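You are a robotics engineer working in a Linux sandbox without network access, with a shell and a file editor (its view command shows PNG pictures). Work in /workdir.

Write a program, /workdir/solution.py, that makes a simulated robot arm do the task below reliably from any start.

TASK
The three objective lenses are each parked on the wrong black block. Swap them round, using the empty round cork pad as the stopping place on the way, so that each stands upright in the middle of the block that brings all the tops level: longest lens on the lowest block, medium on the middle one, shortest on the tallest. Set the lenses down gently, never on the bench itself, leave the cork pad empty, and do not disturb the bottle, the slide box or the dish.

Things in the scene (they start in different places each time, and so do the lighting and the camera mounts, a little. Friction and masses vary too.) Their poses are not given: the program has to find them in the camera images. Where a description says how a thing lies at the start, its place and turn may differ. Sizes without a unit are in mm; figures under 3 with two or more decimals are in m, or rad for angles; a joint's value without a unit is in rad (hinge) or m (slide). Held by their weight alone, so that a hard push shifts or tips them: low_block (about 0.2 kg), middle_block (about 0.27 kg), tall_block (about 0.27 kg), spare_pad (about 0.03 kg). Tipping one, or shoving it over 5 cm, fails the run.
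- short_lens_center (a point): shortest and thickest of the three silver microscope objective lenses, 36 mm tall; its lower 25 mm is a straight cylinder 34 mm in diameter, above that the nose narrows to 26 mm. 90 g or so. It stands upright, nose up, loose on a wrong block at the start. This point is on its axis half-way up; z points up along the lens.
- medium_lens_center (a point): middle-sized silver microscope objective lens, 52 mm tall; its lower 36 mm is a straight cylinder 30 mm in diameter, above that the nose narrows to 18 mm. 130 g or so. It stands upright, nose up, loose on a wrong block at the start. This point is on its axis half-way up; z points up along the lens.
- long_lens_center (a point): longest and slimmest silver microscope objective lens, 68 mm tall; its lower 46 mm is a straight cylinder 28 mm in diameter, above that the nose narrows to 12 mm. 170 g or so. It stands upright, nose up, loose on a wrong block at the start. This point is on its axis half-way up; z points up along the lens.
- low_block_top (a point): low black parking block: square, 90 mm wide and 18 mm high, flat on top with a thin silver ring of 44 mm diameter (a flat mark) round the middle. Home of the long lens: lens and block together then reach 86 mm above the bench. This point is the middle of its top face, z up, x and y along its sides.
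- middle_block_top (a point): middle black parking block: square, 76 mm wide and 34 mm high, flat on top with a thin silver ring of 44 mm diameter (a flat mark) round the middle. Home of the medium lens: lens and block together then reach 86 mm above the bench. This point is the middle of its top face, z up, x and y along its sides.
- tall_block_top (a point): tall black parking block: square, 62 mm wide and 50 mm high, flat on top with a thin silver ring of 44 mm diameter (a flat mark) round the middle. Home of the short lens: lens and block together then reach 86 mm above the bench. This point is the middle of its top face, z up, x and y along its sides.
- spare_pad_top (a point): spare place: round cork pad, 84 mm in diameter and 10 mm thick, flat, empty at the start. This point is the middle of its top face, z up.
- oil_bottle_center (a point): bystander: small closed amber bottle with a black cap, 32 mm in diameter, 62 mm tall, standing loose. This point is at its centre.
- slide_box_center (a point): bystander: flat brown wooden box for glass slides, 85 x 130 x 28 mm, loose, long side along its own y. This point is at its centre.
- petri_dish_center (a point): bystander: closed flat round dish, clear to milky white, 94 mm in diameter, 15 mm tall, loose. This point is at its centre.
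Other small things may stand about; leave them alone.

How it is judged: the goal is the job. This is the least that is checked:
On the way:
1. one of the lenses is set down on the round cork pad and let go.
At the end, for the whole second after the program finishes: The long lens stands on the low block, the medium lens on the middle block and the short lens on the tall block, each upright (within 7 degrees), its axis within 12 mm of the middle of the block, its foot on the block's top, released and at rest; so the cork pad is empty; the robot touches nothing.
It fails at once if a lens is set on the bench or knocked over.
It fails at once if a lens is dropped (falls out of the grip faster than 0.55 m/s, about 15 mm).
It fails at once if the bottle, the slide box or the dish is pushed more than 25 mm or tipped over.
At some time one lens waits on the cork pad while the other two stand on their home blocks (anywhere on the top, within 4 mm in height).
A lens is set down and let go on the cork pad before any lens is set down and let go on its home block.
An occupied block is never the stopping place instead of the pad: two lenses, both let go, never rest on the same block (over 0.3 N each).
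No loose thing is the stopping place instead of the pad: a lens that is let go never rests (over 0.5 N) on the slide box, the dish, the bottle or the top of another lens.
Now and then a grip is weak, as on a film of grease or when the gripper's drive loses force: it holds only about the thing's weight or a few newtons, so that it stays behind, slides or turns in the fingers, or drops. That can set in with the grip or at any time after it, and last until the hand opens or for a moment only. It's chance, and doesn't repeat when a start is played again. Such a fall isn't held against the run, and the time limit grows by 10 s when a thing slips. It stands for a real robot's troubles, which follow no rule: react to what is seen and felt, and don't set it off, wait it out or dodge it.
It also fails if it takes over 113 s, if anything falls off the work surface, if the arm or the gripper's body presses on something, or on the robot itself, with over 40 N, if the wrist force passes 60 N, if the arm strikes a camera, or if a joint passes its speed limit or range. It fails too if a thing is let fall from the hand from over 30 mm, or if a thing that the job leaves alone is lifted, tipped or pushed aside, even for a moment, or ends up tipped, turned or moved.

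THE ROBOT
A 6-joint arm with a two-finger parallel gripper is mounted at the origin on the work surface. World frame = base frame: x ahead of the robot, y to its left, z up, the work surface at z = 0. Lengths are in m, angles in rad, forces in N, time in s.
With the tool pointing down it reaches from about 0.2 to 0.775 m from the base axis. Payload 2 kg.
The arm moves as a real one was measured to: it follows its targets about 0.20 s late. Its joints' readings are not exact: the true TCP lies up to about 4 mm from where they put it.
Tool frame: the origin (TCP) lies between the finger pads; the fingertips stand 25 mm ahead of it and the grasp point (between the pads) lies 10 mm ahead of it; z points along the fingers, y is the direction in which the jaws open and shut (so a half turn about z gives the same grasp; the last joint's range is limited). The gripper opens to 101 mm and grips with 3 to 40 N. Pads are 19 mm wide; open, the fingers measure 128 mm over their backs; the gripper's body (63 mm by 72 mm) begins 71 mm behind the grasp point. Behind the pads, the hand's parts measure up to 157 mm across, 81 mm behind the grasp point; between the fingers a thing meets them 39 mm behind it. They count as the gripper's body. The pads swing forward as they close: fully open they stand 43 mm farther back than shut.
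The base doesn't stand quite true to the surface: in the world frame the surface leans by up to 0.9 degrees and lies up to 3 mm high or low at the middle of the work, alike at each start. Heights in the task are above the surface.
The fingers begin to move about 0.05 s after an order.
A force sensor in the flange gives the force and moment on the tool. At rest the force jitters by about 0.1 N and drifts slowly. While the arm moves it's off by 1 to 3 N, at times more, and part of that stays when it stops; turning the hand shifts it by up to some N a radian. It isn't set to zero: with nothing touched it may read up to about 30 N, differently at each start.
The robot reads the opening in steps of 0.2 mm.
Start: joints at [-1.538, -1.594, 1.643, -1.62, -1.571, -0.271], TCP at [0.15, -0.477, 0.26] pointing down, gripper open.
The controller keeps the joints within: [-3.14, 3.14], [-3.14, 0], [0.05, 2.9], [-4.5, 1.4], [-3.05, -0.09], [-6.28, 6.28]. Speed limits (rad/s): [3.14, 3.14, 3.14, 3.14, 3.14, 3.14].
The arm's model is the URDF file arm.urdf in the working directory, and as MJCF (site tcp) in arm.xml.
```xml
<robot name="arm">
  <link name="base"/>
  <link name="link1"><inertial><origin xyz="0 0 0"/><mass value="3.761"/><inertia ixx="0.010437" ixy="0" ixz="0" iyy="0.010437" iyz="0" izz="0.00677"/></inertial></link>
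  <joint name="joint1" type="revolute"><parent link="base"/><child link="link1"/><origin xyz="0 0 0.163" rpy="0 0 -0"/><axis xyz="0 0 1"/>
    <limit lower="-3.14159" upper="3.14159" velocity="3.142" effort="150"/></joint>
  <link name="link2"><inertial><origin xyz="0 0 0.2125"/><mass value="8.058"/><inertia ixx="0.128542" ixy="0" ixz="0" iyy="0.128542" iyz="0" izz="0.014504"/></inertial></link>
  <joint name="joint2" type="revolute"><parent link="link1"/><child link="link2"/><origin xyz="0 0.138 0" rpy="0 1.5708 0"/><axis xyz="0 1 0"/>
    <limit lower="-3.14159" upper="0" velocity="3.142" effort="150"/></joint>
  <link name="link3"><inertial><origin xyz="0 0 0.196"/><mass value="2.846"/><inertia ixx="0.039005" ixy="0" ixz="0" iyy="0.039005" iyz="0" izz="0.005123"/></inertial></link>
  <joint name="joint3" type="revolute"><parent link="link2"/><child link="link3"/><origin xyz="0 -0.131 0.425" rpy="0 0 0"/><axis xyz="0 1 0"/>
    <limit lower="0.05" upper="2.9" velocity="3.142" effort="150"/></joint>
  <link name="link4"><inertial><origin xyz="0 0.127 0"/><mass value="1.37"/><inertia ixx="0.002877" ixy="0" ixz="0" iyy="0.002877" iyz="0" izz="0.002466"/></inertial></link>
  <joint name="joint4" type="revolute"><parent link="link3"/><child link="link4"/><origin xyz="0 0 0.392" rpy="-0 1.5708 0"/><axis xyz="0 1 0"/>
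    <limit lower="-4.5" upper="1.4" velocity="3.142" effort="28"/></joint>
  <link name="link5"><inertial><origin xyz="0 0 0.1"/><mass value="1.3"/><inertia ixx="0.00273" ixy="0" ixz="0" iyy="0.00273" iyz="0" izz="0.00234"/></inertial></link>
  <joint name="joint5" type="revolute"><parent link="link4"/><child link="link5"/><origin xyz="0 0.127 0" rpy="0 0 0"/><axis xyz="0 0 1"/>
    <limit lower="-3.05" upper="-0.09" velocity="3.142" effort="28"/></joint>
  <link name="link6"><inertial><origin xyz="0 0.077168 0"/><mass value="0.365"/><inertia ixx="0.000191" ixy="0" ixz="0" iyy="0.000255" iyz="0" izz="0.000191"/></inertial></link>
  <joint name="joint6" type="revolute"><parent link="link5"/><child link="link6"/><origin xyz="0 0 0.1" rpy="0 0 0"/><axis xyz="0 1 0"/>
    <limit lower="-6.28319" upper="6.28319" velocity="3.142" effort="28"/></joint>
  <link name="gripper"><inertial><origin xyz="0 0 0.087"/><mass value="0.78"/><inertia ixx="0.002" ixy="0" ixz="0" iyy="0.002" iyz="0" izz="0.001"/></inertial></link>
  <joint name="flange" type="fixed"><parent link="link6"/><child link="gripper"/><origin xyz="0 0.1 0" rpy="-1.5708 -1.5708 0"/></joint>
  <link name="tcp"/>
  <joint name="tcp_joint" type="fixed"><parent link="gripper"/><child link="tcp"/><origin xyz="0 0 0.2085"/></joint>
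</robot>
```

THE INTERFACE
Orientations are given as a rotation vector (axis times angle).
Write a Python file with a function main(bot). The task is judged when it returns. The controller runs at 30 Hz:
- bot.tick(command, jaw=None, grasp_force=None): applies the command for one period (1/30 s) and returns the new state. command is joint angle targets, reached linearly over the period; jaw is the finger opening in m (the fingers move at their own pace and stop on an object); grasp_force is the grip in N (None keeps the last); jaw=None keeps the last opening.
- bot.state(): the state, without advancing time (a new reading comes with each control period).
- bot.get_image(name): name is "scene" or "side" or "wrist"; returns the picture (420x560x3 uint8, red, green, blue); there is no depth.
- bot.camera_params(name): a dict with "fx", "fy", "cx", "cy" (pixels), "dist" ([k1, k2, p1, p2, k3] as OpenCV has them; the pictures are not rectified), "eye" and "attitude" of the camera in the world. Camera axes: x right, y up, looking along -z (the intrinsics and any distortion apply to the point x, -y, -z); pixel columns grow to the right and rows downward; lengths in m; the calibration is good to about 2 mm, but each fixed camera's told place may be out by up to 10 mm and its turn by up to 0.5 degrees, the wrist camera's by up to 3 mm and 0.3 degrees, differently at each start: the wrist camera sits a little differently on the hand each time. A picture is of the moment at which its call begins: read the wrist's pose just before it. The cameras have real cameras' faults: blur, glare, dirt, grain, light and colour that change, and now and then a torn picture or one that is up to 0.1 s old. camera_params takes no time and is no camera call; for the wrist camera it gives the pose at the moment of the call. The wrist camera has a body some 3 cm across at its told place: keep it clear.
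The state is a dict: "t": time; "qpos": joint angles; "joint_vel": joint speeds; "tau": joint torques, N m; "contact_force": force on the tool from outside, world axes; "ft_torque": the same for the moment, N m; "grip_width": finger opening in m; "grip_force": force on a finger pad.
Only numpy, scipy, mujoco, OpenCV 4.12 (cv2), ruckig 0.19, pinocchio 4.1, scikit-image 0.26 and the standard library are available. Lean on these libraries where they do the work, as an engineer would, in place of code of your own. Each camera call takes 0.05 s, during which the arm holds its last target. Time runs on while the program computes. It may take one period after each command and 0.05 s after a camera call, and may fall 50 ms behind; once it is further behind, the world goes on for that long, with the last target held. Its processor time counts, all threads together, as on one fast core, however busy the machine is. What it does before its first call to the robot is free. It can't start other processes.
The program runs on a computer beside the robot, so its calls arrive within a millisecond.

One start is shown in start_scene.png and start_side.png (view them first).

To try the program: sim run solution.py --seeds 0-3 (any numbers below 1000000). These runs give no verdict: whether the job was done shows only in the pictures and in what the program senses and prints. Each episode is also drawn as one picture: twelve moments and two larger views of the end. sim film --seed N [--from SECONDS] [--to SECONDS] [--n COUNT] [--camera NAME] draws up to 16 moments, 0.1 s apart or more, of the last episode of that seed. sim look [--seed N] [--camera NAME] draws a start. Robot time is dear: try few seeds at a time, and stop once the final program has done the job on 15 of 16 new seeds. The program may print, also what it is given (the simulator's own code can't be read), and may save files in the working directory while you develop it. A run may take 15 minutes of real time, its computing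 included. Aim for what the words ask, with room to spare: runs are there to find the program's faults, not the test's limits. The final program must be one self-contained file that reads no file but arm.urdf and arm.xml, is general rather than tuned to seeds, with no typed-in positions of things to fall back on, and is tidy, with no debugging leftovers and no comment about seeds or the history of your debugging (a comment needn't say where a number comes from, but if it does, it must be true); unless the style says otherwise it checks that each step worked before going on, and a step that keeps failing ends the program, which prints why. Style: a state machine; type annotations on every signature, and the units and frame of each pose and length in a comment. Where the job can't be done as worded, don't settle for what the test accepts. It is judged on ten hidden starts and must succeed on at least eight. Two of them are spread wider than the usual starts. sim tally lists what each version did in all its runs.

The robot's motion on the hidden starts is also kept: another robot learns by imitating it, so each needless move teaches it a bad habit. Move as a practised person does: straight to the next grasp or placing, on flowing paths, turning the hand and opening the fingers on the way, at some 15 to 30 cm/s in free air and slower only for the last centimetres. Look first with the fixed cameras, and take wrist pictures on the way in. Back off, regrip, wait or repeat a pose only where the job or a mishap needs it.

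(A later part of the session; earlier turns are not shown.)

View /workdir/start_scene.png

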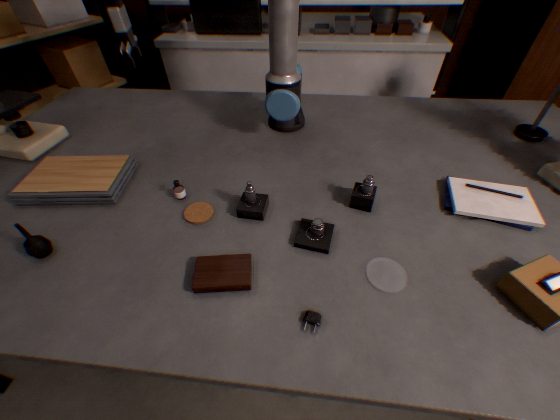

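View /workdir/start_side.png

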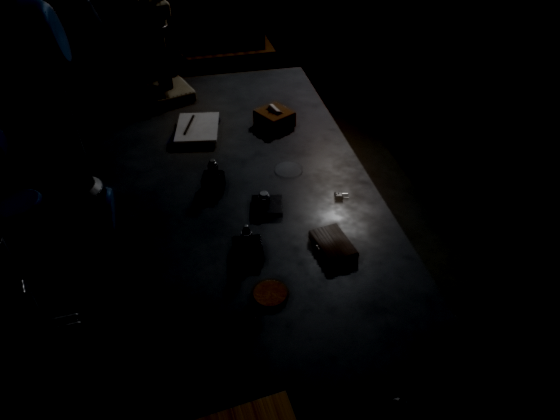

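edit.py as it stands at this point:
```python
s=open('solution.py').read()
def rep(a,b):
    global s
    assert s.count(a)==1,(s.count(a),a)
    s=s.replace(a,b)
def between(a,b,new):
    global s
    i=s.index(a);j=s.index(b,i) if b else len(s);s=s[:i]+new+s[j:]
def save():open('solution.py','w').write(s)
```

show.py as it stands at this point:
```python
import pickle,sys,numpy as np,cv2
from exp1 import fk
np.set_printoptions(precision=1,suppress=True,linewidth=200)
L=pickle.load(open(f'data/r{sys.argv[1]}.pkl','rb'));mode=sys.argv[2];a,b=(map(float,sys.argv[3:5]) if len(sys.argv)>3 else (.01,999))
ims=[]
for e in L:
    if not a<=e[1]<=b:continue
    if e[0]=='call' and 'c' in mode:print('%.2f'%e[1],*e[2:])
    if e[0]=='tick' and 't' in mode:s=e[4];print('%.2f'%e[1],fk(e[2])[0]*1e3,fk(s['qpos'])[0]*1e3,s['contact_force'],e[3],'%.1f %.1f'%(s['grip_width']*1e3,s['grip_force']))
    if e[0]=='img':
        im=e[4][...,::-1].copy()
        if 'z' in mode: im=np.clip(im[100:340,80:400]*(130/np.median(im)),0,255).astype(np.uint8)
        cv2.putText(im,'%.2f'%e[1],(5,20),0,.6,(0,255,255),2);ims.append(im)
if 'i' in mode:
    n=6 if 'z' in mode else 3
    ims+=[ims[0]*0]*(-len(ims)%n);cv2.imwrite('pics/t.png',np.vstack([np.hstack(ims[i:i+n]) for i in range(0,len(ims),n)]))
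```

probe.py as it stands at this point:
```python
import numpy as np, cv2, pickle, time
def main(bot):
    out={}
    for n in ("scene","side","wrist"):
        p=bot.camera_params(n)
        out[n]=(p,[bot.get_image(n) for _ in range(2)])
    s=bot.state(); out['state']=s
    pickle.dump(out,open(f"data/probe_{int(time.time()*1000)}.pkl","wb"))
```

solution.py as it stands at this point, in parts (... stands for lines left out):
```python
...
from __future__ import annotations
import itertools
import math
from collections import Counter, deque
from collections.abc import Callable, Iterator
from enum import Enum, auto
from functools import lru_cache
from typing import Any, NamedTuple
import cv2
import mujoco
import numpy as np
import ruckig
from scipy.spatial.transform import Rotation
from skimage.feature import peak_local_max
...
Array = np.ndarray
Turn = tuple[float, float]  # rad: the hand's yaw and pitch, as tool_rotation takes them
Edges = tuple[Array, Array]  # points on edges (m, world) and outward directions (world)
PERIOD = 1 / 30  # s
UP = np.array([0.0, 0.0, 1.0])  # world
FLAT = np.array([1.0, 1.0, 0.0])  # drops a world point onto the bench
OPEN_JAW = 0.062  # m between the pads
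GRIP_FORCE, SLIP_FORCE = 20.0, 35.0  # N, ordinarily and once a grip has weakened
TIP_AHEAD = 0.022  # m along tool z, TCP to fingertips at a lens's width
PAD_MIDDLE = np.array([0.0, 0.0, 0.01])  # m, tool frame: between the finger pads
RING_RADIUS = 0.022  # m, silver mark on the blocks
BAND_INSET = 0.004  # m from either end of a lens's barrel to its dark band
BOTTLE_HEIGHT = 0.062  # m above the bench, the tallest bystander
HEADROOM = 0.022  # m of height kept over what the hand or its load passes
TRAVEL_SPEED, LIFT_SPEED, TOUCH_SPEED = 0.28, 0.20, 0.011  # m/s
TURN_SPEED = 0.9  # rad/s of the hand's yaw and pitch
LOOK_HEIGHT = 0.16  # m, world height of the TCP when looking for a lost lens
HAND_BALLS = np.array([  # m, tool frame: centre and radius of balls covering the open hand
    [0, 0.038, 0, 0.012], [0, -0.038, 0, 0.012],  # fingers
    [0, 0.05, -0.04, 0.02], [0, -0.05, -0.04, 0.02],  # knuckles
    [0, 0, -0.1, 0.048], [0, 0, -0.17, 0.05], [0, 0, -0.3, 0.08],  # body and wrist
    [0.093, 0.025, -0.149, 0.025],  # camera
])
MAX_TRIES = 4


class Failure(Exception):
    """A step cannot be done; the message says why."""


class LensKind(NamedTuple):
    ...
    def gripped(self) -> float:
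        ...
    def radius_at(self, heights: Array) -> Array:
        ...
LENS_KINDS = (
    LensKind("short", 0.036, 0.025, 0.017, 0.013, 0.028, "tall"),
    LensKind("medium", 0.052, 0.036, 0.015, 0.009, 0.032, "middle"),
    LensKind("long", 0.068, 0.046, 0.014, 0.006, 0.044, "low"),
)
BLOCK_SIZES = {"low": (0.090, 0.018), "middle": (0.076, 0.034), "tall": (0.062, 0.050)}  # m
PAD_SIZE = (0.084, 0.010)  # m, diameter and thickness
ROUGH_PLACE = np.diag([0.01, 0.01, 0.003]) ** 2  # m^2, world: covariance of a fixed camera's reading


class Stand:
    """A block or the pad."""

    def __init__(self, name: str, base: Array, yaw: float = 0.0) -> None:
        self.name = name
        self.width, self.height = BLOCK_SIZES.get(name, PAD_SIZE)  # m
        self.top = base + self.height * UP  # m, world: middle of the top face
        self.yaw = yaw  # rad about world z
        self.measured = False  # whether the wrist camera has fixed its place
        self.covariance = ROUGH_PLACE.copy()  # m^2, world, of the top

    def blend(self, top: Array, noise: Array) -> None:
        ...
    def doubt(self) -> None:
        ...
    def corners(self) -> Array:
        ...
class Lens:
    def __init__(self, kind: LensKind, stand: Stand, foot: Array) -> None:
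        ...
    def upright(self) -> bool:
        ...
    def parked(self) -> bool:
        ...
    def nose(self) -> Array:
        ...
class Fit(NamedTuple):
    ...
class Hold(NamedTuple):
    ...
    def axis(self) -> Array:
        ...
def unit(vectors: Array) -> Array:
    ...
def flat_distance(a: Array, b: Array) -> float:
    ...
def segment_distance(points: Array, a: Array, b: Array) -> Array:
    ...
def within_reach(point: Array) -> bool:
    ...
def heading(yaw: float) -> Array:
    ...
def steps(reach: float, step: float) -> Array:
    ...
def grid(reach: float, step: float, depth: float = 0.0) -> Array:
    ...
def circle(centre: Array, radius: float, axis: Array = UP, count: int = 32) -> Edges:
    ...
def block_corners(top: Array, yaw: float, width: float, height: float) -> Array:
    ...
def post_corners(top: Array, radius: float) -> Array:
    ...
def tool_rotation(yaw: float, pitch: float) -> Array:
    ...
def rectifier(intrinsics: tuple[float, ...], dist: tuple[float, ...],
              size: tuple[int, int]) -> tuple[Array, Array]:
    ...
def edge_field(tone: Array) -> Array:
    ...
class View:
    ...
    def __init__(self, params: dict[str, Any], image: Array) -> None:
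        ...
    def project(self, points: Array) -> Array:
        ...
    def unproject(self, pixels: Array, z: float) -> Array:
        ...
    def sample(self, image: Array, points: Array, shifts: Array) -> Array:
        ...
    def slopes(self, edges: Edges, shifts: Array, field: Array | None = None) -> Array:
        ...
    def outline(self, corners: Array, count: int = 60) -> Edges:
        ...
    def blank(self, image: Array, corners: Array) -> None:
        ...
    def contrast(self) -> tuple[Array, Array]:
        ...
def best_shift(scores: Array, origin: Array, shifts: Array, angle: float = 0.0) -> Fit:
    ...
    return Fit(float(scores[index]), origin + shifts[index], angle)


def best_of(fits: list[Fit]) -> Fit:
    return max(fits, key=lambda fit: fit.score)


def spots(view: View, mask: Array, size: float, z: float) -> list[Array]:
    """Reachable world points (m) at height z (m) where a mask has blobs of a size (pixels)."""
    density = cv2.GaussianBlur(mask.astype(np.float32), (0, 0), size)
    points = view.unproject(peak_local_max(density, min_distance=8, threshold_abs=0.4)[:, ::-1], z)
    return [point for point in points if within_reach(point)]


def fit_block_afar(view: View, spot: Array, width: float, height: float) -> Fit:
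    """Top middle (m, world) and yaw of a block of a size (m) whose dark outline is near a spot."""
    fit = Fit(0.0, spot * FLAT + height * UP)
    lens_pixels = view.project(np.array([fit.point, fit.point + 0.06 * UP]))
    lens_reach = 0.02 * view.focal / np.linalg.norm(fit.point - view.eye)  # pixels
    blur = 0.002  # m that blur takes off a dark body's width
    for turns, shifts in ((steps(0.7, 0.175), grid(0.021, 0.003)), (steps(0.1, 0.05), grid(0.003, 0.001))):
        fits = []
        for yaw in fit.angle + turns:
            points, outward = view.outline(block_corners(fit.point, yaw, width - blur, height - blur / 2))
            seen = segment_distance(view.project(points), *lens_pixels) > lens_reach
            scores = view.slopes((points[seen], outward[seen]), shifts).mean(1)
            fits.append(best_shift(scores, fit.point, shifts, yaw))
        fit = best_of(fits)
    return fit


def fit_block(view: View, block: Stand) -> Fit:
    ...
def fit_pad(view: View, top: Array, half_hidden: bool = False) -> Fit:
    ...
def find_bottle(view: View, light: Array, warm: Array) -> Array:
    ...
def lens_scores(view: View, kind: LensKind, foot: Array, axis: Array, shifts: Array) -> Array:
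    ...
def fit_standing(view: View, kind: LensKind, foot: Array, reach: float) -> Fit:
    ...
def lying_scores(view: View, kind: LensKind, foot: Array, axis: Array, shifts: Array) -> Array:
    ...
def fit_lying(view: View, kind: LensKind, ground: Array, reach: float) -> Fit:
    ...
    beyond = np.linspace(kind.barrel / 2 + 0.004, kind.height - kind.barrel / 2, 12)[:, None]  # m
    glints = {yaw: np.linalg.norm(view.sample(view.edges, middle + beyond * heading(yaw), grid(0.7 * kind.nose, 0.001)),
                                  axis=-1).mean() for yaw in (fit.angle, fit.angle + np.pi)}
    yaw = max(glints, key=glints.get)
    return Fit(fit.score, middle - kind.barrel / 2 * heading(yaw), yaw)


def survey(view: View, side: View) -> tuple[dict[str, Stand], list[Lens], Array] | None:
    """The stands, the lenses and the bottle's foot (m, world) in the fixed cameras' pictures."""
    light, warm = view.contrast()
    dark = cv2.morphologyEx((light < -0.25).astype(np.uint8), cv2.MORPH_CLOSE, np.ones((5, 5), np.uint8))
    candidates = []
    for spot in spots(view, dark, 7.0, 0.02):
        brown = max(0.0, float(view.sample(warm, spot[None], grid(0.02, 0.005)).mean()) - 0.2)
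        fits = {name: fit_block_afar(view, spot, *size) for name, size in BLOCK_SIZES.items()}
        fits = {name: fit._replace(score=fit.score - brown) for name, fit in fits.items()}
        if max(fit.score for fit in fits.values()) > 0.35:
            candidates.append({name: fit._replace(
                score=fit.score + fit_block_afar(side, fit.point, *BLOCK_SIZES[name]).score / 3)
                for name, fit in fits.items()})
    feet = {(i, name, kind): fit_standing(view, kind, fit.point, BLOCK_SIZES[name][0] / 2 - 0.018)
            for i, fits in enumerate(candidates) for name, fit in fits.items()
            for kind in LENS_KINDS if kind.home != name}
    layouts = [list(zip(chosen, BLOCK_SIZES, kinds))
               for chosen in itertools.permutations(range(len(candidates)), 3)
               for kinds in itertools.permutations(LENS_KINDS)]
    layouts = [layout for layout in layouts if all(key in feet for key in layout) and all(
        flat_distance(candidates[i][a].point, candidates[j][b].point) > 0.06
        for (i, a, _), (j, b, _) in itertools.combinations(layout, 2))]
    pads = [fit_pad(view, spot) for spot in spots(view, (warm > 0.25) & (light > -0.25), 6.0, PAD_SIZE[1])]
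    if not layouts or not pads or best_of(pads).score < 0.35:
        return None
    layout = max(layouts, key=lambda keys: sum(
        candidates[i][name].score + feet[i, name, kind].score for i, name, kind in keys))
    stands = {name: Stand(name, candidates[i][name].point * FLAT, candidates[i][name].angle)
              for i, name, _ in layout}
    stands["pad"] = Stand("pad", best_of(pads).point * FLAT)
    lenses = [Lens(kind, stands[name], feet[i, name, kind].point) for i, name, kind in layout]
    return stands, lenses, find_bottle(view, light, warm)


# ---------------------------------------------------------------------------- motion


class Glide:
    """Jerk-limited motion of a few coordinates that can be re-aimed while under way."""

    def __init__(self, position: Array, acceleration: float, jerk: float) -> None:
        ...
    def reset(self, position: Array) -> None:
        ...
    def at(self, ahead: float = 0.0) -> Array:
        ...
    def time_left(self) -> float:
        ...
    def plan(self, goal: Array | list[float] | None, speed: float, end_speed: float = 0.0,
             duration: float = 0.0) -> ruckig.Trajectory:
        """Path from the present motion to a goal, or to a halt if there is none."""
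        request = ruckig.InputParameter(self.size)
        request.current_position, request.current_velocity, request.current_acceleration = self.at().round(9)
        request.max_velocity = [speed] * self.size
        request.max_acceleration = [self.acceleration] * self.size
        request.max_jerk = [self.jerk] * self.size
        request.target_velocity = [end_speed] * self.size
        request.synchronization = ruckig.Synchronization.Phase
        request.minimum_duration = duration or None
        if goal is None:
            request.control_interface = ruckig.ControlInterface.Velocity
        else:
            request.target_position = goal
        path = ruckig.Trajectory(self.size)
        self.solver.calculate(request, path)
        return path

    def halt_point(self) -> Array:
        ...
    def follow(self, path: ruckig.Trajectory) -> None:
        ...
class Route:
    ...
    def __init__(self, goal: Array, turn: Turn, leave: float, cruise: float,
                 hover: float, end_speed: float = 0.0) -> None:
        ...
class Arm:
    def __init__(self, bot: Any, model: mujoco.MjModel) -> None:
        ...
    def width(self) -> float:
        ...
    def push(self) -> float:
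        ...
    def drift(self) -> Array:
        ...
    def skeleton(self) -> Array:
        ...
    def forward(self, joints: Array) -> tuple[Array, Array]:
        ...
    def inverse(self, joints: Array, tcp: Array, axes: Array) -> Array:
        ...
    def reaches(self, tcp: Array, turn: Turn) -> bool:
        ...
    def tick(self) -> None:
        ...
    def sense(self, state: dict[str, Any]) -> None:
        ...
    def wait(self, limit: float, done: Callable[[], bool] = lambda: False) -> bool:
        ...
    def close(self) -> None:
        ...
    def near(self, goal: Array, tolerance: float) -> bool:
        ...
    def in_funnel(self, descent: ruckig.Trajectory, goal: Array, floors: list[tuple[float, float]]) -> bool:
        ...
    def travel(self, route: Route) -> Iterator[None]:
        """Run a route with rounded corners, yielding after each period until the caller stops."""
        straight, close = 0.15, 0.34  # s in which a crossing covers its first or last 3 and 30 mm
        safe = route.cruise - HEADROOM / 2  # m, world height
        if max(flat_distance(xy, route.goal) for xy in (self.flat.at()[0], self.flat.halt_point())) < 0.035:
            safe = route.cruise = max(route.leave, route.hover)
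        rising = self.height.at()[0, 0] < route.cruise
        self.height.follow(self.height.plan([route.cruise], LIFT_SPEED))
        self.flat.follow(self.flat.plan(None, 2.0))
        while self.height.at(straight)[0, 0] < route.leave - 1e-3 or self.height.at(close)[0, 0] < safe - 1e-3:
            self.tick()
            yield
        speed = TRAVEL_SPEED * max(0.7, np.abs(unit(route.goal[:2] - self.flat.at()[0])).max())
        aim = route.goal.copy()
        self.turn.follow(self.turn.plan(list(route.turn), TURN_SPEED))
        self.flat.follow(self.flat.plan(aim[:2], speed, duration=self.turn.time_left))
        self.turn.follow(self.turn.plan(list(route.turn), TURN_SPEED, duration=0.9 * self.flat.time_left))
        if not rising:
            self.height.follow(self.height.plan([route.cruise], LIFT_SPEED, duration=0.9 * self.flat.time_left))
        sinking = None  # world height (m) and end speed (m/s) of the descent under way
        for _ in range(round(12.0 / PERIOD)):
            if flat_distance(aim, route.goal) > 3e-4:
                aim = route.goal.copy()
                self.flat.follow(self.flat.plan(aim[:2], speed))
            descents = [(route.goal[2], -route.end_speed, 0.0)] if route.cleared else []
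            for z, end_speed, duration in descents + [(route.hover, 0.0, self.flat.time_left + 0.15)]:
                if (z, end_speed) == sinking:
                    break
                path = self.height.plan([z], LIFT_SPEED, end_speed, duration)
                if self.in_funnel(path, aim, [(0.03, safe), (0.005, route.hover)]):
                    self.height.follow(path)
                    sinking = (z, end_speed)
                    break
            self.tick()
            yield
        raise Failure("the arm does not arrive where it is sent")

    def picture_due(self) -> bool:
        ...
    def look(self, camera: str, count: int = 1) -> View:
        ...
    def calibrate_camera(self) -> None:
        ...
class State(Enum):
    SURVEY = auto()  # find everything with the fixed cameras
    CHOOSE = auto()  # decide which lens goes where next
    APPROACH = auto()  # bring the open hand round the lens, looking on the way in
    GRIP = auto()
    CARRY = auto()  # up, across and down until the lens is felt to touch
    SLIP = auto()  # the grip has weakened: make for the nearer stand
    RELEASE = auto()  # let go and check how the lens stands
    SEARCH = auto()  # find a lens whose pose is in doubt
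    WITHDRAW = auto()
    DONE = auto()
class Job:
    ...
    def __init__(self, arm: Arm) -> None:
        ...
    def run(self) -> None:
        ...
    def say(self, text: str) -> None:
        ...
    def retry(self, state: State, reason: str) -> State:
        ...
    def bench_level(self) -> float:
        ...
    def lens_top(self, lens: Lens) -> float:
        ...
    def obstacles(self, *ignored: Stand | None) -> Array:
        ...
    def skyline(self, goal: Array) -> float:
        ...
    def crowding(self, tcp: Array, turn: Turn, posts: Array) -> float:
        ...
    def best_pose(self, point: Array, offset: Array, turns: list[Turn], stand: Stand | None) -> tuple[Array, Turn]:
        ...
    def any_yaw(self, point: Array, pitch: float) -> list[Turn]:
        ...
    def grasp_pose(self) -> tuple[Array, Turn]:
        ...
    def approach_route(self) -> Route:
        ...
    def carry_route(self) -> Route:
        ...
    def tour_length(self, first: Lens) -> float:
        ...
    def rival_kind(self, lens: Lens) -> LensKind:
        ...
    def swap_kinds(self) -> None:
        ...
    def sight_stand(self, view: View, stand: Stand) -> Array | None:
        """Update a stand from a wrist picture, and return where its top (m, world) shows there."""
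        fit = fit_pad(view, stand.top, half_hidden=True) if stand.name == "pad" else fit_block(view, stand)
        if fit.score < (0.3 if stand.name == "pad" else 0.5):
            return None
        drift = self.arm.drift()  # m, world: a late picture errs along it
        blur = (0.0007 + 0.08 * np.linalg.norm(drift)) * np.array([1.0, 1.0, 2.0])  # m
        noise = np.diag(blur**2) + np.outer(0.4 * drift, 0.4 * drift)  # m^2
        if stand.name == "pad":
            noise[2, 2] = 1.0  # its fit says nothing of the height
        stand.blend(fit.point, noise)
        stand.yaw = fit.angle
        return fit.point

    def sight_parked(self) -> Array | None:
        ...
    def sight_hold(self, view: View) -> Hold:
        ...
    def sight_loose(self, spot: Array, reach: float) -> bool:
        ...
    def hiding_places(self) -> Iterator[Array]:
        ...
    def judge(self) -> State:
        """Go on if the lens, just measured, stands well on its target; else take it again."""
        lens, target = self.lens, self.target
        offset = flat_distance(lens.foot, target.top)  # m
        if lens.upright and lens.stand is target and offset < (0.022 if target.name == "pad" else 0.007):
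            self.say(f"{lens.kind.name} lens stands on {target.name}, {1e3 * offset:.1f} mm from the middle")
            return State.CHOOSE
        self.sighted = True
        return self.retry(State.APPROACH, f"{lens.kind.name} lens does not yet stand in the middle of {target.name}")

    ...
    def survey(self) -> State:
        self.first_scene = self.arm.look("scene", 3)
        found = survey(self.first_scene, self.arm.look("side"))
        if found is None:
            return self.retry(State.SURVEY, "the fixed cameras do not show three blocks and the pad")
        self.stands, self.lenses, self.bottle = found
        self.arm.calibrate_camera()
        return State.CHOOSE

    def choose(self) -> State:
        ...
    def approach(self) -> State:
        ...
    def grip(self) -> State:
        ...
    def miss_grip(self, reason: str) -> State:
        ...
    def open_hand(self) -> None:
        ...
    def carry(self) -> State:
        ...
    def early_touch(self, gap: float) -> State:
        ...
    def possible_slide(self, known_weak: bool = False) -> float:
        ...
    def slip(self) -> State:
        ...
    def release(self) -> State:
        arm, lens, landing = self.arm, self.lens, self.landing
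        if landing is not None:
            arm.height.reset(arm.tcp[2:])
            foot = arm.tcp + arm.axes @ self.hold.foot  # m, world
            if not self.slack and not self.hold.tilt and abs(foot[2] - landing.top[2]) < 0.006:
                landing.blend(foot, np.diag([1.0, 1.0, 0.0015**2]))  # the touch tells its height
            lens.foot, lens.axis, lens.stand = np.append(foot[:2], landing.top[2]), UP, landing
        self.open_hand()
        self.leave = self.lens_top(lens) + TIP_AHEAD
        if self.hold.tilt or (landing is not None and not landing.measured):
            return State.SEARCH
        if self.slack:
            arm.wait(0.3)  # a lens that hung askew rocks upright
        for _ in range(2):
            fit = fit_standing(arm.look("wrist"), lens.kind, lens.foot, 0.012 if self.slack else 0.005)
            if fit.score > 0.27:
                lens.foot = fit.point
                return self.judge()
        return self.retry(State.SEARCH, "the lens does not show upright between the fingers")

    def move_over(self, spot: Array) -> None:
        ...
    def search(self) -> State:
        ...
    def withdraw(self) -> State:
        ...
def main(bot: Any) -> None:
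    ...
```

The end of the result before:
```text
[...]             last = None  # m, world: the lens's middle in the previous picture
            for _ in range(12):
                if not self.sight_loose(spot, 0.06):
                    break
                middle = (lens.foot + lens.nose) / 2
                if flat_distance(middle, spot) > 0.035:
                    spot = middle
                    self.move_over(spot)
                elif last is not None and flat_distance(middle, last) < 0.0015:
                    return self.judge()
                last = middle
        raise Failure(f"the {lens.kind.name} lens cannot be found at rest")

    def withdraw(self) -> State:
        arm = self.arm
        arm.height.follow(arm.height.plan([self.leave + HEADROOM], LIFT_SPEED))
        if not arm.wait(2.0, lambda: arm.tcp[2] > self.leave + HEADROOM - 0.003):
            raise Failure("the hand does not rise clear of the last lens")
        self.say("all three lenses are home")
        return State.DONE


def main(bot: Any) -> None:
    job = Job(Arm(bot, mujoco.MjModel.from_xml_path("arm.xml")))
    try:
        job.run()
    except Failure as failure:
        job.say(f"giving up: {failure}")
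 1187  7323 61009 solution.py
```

```bash
cd /workdir; python show.py 37 t 17.1 18.2 | cut -c1-32 | awk 'NR%2'; cat > fz.py <<'E'
from solution import *
rng=np.random.default_rng(0)
for a,j,sync in((.8,6,None),(1.2,12,None),(1.2,12,'No'),(.8,6,'No')):
  err=0;ov=[]
  for i in range(4000):
    g=Glide(np.zeros(2),.8,6);goal=rng.uniform(-.5,.5,2);sp=.28*max(.7,abs(unit(goal)).max());g.follow(g.plan(goal,sp));g.clock=max(0,g.path.duration-rng.uniform(0,.6))
    goal=goal+rng.normal(0,.003,2);r=ruckig.InputParameter(2);r.current_position,r.current_velocity,r.current_acceleration=g.at().round(9);r.max_velocity=[sp]*2;r.max_acceleration=[a]*2;r.max_jerk=[j]*2;r.target_position=goal
    r.synchronization=ruckig.Synchronization.No if sync else ruckig.Synchronization.Phase;T=ruckig.Trajectory(2)
    try:g.solver.calculate(r,T)
    except Exception as e:err+=1;continue
    P=np.array([T.at_time(t)[0] for t in np.linspace(0,T.duration,30)]);ov.append(np.linalg.norm(np.diff(P,axis=0),axis=1).sum()-np.linalg.norm(P[-1]-P[0]))
  print(a,j,sync,err,np.percentile(ov,[50,90,99,100]).round(4))
print([x for x in dir(ruckig) if 'rror' in x])
E
python fz.py; sed -i 's/range(2)/range(3 if n=="scene" else 1)/; s/("scene","side","wrist")/("scene","side")/' probe.py; sim run probe.py --seeds 100-139 | tail -1; cat > t10.py <<'E'
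from solution import *
import pickle,glob
ims=[]
for f in sorted(glob.glob('data/probe_*')):
    d=pickle.load(open(f,'rb'));v=View(d['scene'][0],np.sort(d['scene'][1],axis=0)[1]);w=View(d['side'][0],d['side'][1][0]);r=survey(v,w);im=np.clip(v.rgb*(140/np.median(v.rgb)),0,255).astype(np.uint8)
    if r:
        A=np.array([[fit_block_afar(v,r[0][b].top,*BLOCK_SIZES[c]).score for c in BLOCK_SIZES] for b in BLOCK_SIZES])
        print('%.2f/%.2f/%.2f/%s'%(np.diag(A).min(),np.trace(A)-max(A[[0,1,2],list(p)].sum() for p in list(itertools.permutations(range(3)))[1:]),fit_pad(v,r[0]['pad'].top).score,r[1][0].kind.name[0]),end=' ')
        for s,c in zip(r[0].values(),((255,0,0),(0,255,0),(0,100,255),(255,255,0))):cv2.polylines(im,[cv2.convexHull(v.project(s.corners()).round().astype(np.int32))],1,c,1)
        cv2.circle(im,tuple(v.project(r[2]).astype(int)),2,(255,0,255),-1)
    else:print('NONE')
    ims.append(im[130:320,100:480])
ims+=[ims[0]*0]*(-len(ims)%5);cv2.imwrite('pics/t.png',np.vstack([np.hstack(ims[i:i+5]) for i in range(0,len(ims),5)])[...,::-1])
E
python t10.py
```

View /workdir/pics/t.png

```text
17.12 [542.3 378.5 125.9] [547.9
17.19 [539.2 384.5 124.2] [546.5
17.31 [536. 387. 124.] [542.7 37
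17.38 [532.8 385.9 124. ] [540.5
17.49 [529.7 381.6 124. ] [536. 
17.56 [527.3 375.4 124. ] [533.8
17.62 [525.4 369.2 124. ] [531.7
17.74 [523.6 364.7 124. ] [528.2
17.81 [521.8 363.5 123.7] [526.6
17.93 [520.1 364.7 121.6] [523.9
17.99 [518.9 366.8 116.3] [522.6
18.06 [517.9 368.  107.8] [521.4
18.18 [517.8 367.8  97.7] [519.5
0.8 6 None 0 [0.0004 0.0042 0.01   0.0226]
1.2 12 None 0 [0.0002 0.0008 0.0044 0.0096]
1.2 12 No 0 [0.0003 0.0014 0.0044 0.0111]
0.8 6 No 0 [0.0005 0.0042 0.0104 0.0174]
['Error', 'ErrorExecutionTimeCalculation', 'ErrorInvalidInput', 'ErrorPositionalLimits', 'ErrorSynchronizationCalculation', 'RuckigError']
40 run
0.68/0.37/0.66/m 0.69/0.37/0.68/s 0.68/0.15/0.64/s 0.63/0.24/0.67/s 0.61/0.22/0.70/s 0.79/0.28/0.65/s 0.37/0.17/0.76/s 0.79/0.35/0.62/s 0.73/0.24/0.65/s 0.66/0.34/0.60/s 0.74/0.38/0.67/s 0.72/0.30/0.74/m 0.75/0.34/0.74/s 0.77/0.34/0.74/s 0.75/0.39/0.70/s 0.64/0.19/0.66/s 0.71/0.37/0.74/s 0.73/0.32/0.68/s 0.66/0.23/0.74/s 0.62/0.31/0.69/s 0.71/0.27/0.64/s 0.77/0.30/0.71/s 0.65/0.33/0.73/s 0.61/0.33/0.65/s 0.75/0.40/0.75/s 0.73/0.36/0.70/s 0.76/0.39/0.76/s 0.73/0.28/0.70/s 0.67/0.29/0.76/m 0.79/0.43/0.75/s 0.72/0.35/0.70/s 0.76/0.32/0.78/s 0.73/0.28/0.69/s 0.75/0.36/0.75/s 0.76/0.43/0.76/s 0.79/0.30/0.72/s 0.70/0.29/0.67/s 0.72/0.33/0.72/s 0.75/0.43/0.72/s 0.73/0.39/0.72/m
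```

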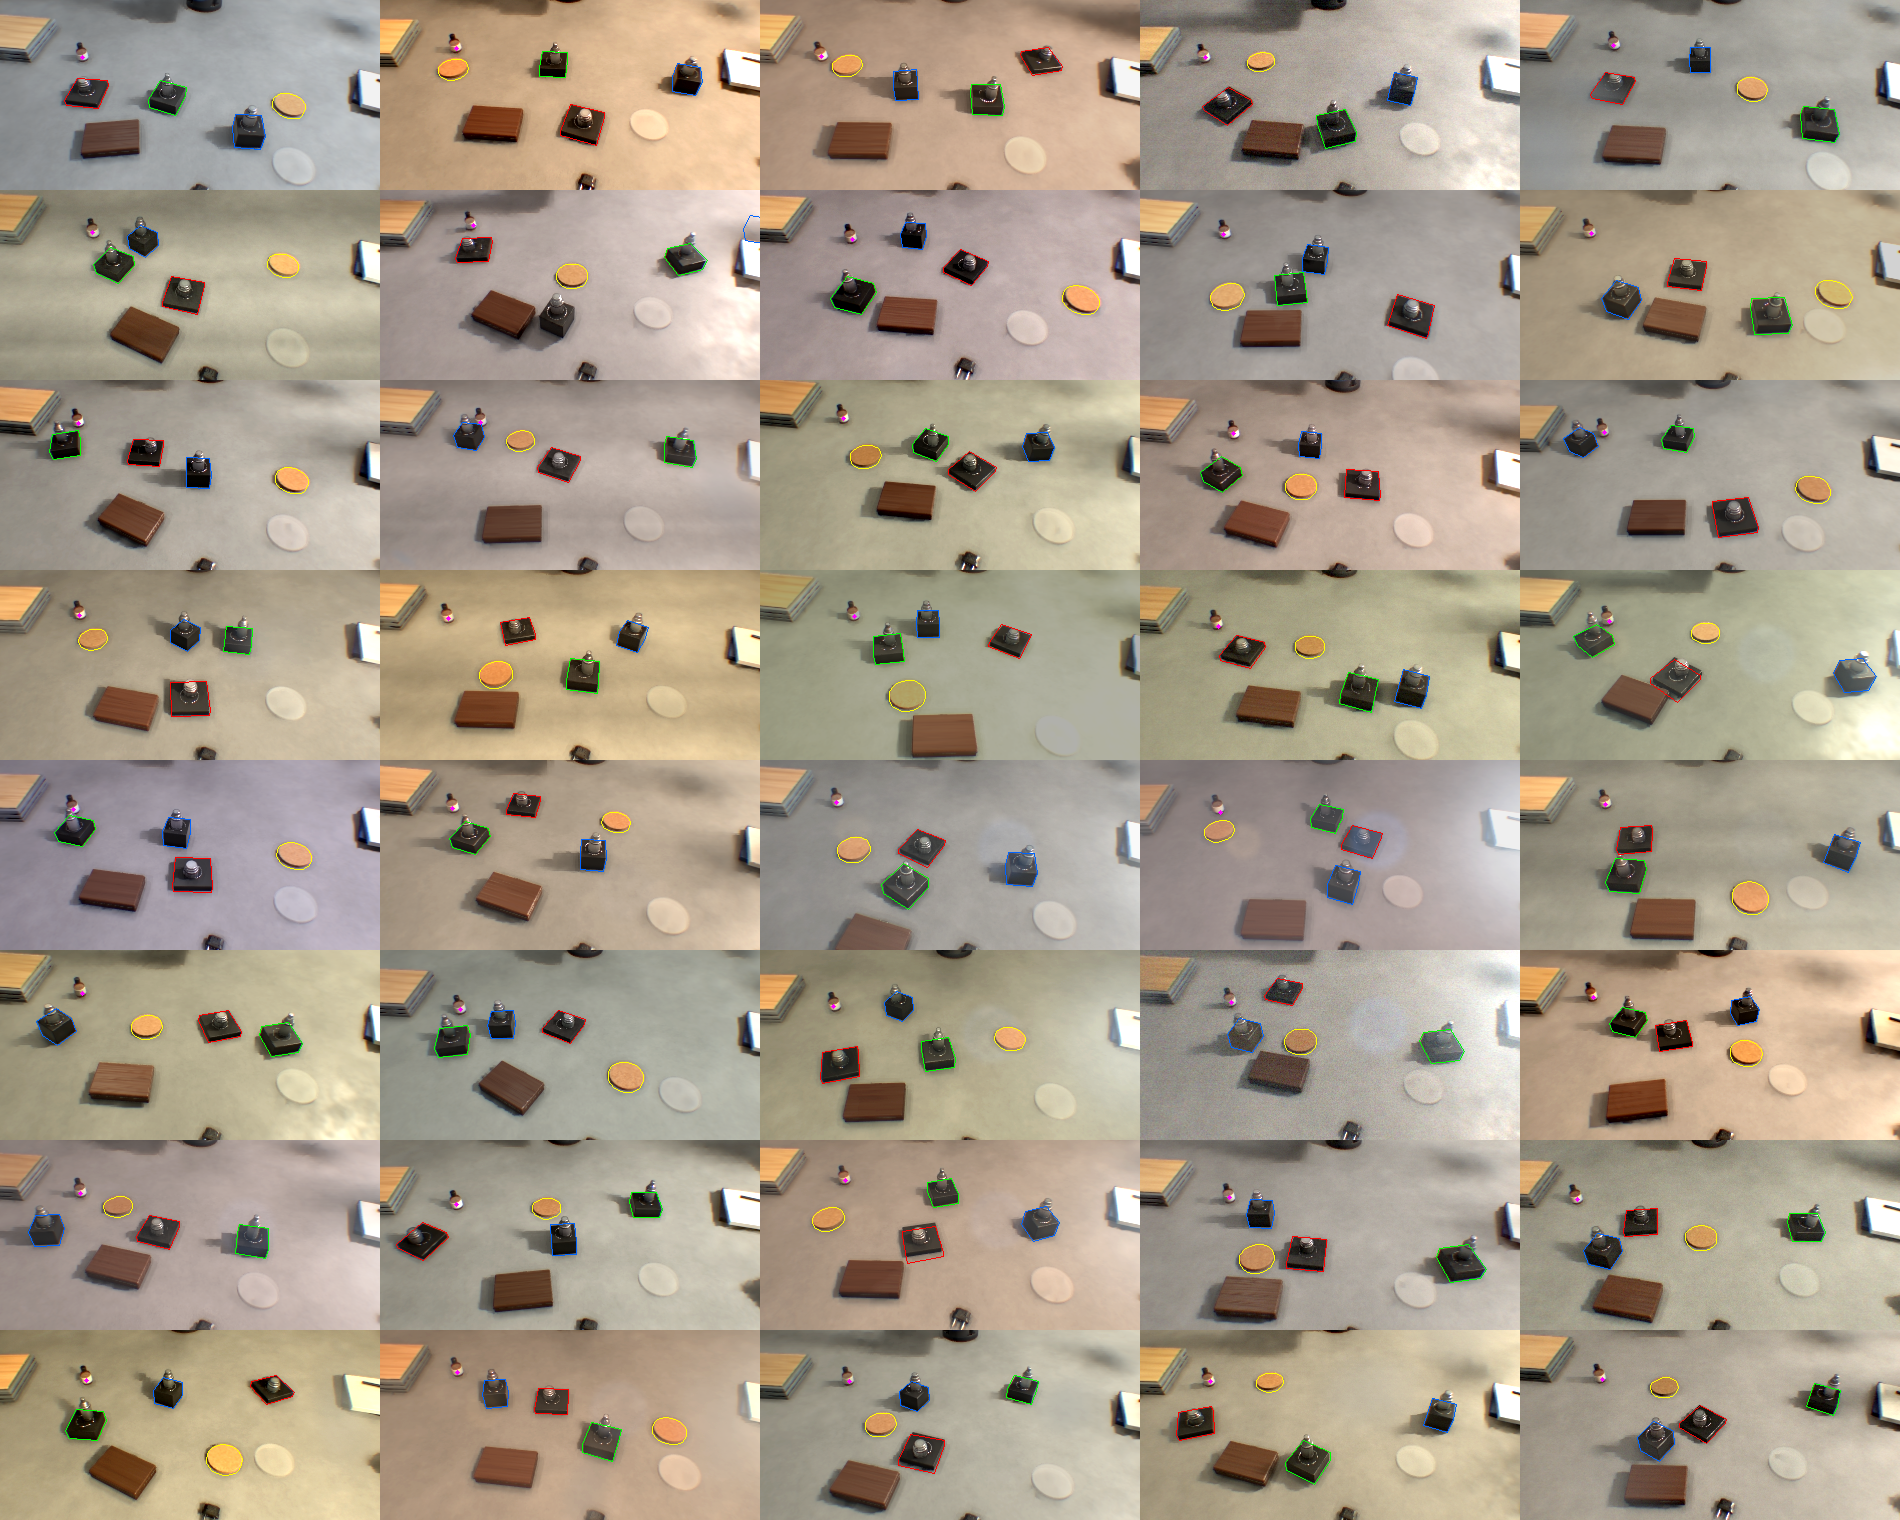

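```bash
cd /workdir; python - <<'E'
from edit import *
between("def spots(","def fit_block_afar",'''def spots(view: View, masks: list[Array], z: float) -> list[Array]:
    """Distinct reachable world points (m) at height z (m) where the masks have stand-sized blobs."""
    found: list[Array] = []
    for mask in masks:
        solid = cv2.morphologyEx(mask.astype(np.uint8), cv2.MORPH_CLOSE, np.ones((5, 5), np.uint8))
        density = cv2.GaussianBlur(solid.astype(np.float32), (0, 0), 6.5)
        for point in view.unproject(peak_local_max(density, min_distance=8, threshold_abs=0.4)[:, ::-1], z):
            if within_reach(point) and all(flat_distance(point, other) > 0.02 for other in found):
                found.append(point)
    return found


''')
rep("grid(0.021, 0.003)","grid(0.033, 0.003)")
between("def survey(view","# ---------------------------------------------------------------------------- motion",'''def block_candidates(view: View, side: View, light: Array, warm: Array) -> list[dict[str, Fit]]:
    """For each dark, block-like thing in the scene picture, its fit as each of the blocks."""
    gray = cv2.blur(warm, (5, 5)) < 0.3
    candidates = []
    for spot in spots(view, [light < -0.25, gray & (light < -0.25), gray & (light < -0.7)], 0.02):
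        brown = max(0.0, float(view.sample(warm, spot[None], grid(0.02, 0.005)).mean()) - 0.2)
        fits = {name: fit_block_afar(view, spot, *size) for name, size in BLOCK_SIZES.items()}
        if max(fit.score for fit in fits.values()) - brown > 0.4:
            candidates.append({name: fit._replace(
                score=fit.score - brown + fit_block_afar(side, fit.point, *BLOCK_SIZES[name]).score / 3)
                for name, fit in fits.items()})
    return candidates


def find_layout(view: View, side: View) -> tuple[dict[str, Stand], list[Lens], Array] | None:
    """The stands, the lenses and the bottle's foot (m, world) in the fixed cameras' pictures."""
    light, warm = view.contrast()
    candidates = block_candidates(view, side, light, warm)
    feet = {(i, name, kind): fit_standing(view, kind, fit.point, BLOCK_SIZES[name][0] / 2 - 0.018)
            for i, fits in enumerate(candidates) for name, fit in fits.items()
            for kind in LENS_KINDS if kind.home != name}
    layouts = [list(zip(chosen, BLOCK_SIZES, kinds))
               for chosen in itertools.permutations(range(len(candidates)), 3)
               for kinds in itertools.permutations(LENS_KINDS)]
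    layouts = [layout for layout in layouts if all(key in feet for key in layout) and all(
        flat_distance(candidates[i][a].point, candidates[j][b].point) > 0.06
        for (i, a, _), (j, b, _) in itertools.combinations(layout, 2))]
    cork = [(warm > level) & (light > -0.25) for level in (0.25, 0.12)]
    pads = [fit_pad(view, spot) for spot in spots(view, cork, PAD_SIZE[1])]
    if not layouts or not pads or best_of(pads).score < 0.35:
        return None
    layout = max(layouts, key=lambda keys: sum(
        candidates[i][name].score + feet[i, name, kind].score for i, name, kind in keys))
    stands = {name: Stand(name, candidates[i][name].point, candidates[i][name].angle) for i, name, _ in layout}
    stands["pad"] = Stand("pad", best_of(pads).point)
    lenses = [Lens(kind, stands[name], feet[i, name, kind].point) for i, name, kind in layout]
    return stands, lenses, find_bottle(view, light, warm)


''')
rep("found = survey(","found = find_layout(")
rep("name: str, base: Array, yaw","name: str, top: Array, yaw")
rep("self.top = base + self.height * UP  #","self.top = top  #")
rep('''             duration: float = 0.0) -> ruckig.Trajectory:
        """Path from the present motion to a goal, or to a halt if there is none."""''','''             duration: float = 0.0, vigour: float = 1.0) -> ruckig.Trajectory:
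        """Path from the present motion to a goal, or to a halt; vigour scales the acceleration."""''')
rep("[self.acceleration] *","[self.acceleration * vigour] *")
rep("[self.jerk] *","[self.jerk * vigour**2] *")
rep("self.flat.plan(aim[:2], speed))","self.flat.plan(aim[:2], speed, duration=self.flat.time_left, vigour=1.7))")
rep("covers its first or last 3 and 30 mm","covers its first 3 and 30 mm")
rep("MAX_TRIES = 4","MAX_TRIES = 5")
rep("if fit.score > 0.27:","if fit.score > (0.27 if self.slack else 0.22):")
rep('f"{lens.kind.name} lens does not yet stand in the middle of {target.name}"','f"{lens.kind.name} lens has to be gripped again"')
rep("and return where its top","and return where its top")
save()
E
sed -i 's/r=survey(v,w)/import time;t=time.time();r=find_layout(v,w);T.append(time.time()-t)/; s/^ims=\[\]/ims=[];T=[]/' t10.py; echo 'print(max(T))' >> t10.py; python t10.py; cat > fz.py <<'E'
from solution import *
rng=np.random.default_rng(0)
for d in(0,1):
  err=0;ov=[]
  for i in range(20000):
    g=Glide(np.zeros(2),.8,6);goal=rng.uniform(-.5,.5,2);sp=.28*max(.7,abs(unit(goal)).max());g.follow(g.plan(goal,sp));g.clock=max(0,g.path.duration-rng.uniform(0,.6))
    try:T=g.plan(goal+rng.normal(0,.003,2),sp,duration=d*g.time_left,vigour=1.7)
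    except Exception as e:err+=1;continue
    P=np.array([T.at_time(t)[0] for t in np.linspace(0,T.duration,30)]);ov.append(np.linalg.norm(np.diff(P,axis=0),axis=1).sum()-np.linalg.norm(P[-1]-P[0]))
  print(d,err,np.percentile(ov,[50,90,99,100]).round(4))
err=0;ov=[]
for i in range(20000):
    g=Glide([rng.uniform(.03,.26)],.8,6);g.follow(g.plan([.14],.2));g.clock=rng.uniform(0,2);z=rng.uniform(.08,.14)
    try:T=g.plan([z],.2,0,rng.uniform(.15,1));ov.append(min(z,g.at()[0,0])-min(T.at_time(t)[0][0] for t in np.linspace(0,T.duration,20)))
    except Exception:err+=1
print(err,max(ov))
E
python fz.py
```

View /workdir/pics/t.png

```text
0.68/0.37/0.66/m 0.69/0.37/0.68/s 0.68/0.15/0.64/s 0.63/0.22/0.67/s 0.61/0.22/0.70/s 0.79/0.27/0.65/s 0.75/0.30/0.76/s 0.79/0.35/0.62/s 0.73/0.24/0.65/s 0.66/0.34/0.60/s 0.74/0.38/0.67/s 0.72/0.30/0.74/m 0.75/0.34/0.74/s 0.77/0.34/0.74/s 0.75/0.39/0.70/s 0.64/0.19/0.66/s 0.71/0.37/0.74/s 0.73/0.32/0.68/s 0.66/0.24/0.74/s 0.64/0.32/0.69/s 0.71/0.27/0.64/s 0.76/0.30/0.71/s 0.65/0.32/0.73/s 0.62/0.34/0.65/s 0.75/0.40/0.75/s 0.73/0.38/0.70/s 0.76/0.39/0.76/s 0.73/0.27/0.70/s 0.67/0.29/0.76/m 0.79/0.44/0.75/s 0.72/0.34/0.70/s 0.76/0.32/0.78/s 0.73/0.28/0.69/s 0.75/0.36/0.75/s 0.76/0.43/0.76/s 0.79/0.30/0.72/s 0.70/0.29/0.67/s 0.72/0.32/0.72/s 0.75/0.43/0.72/s 0.73/0.39/0.72/m 0.32160401344299316
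0 0 [0.0002 0.0007 0.0036 0.0099]
1 0 [0.0002 0.0008 0.0036 0.0104]
0 2.2452004422301997e-09
```

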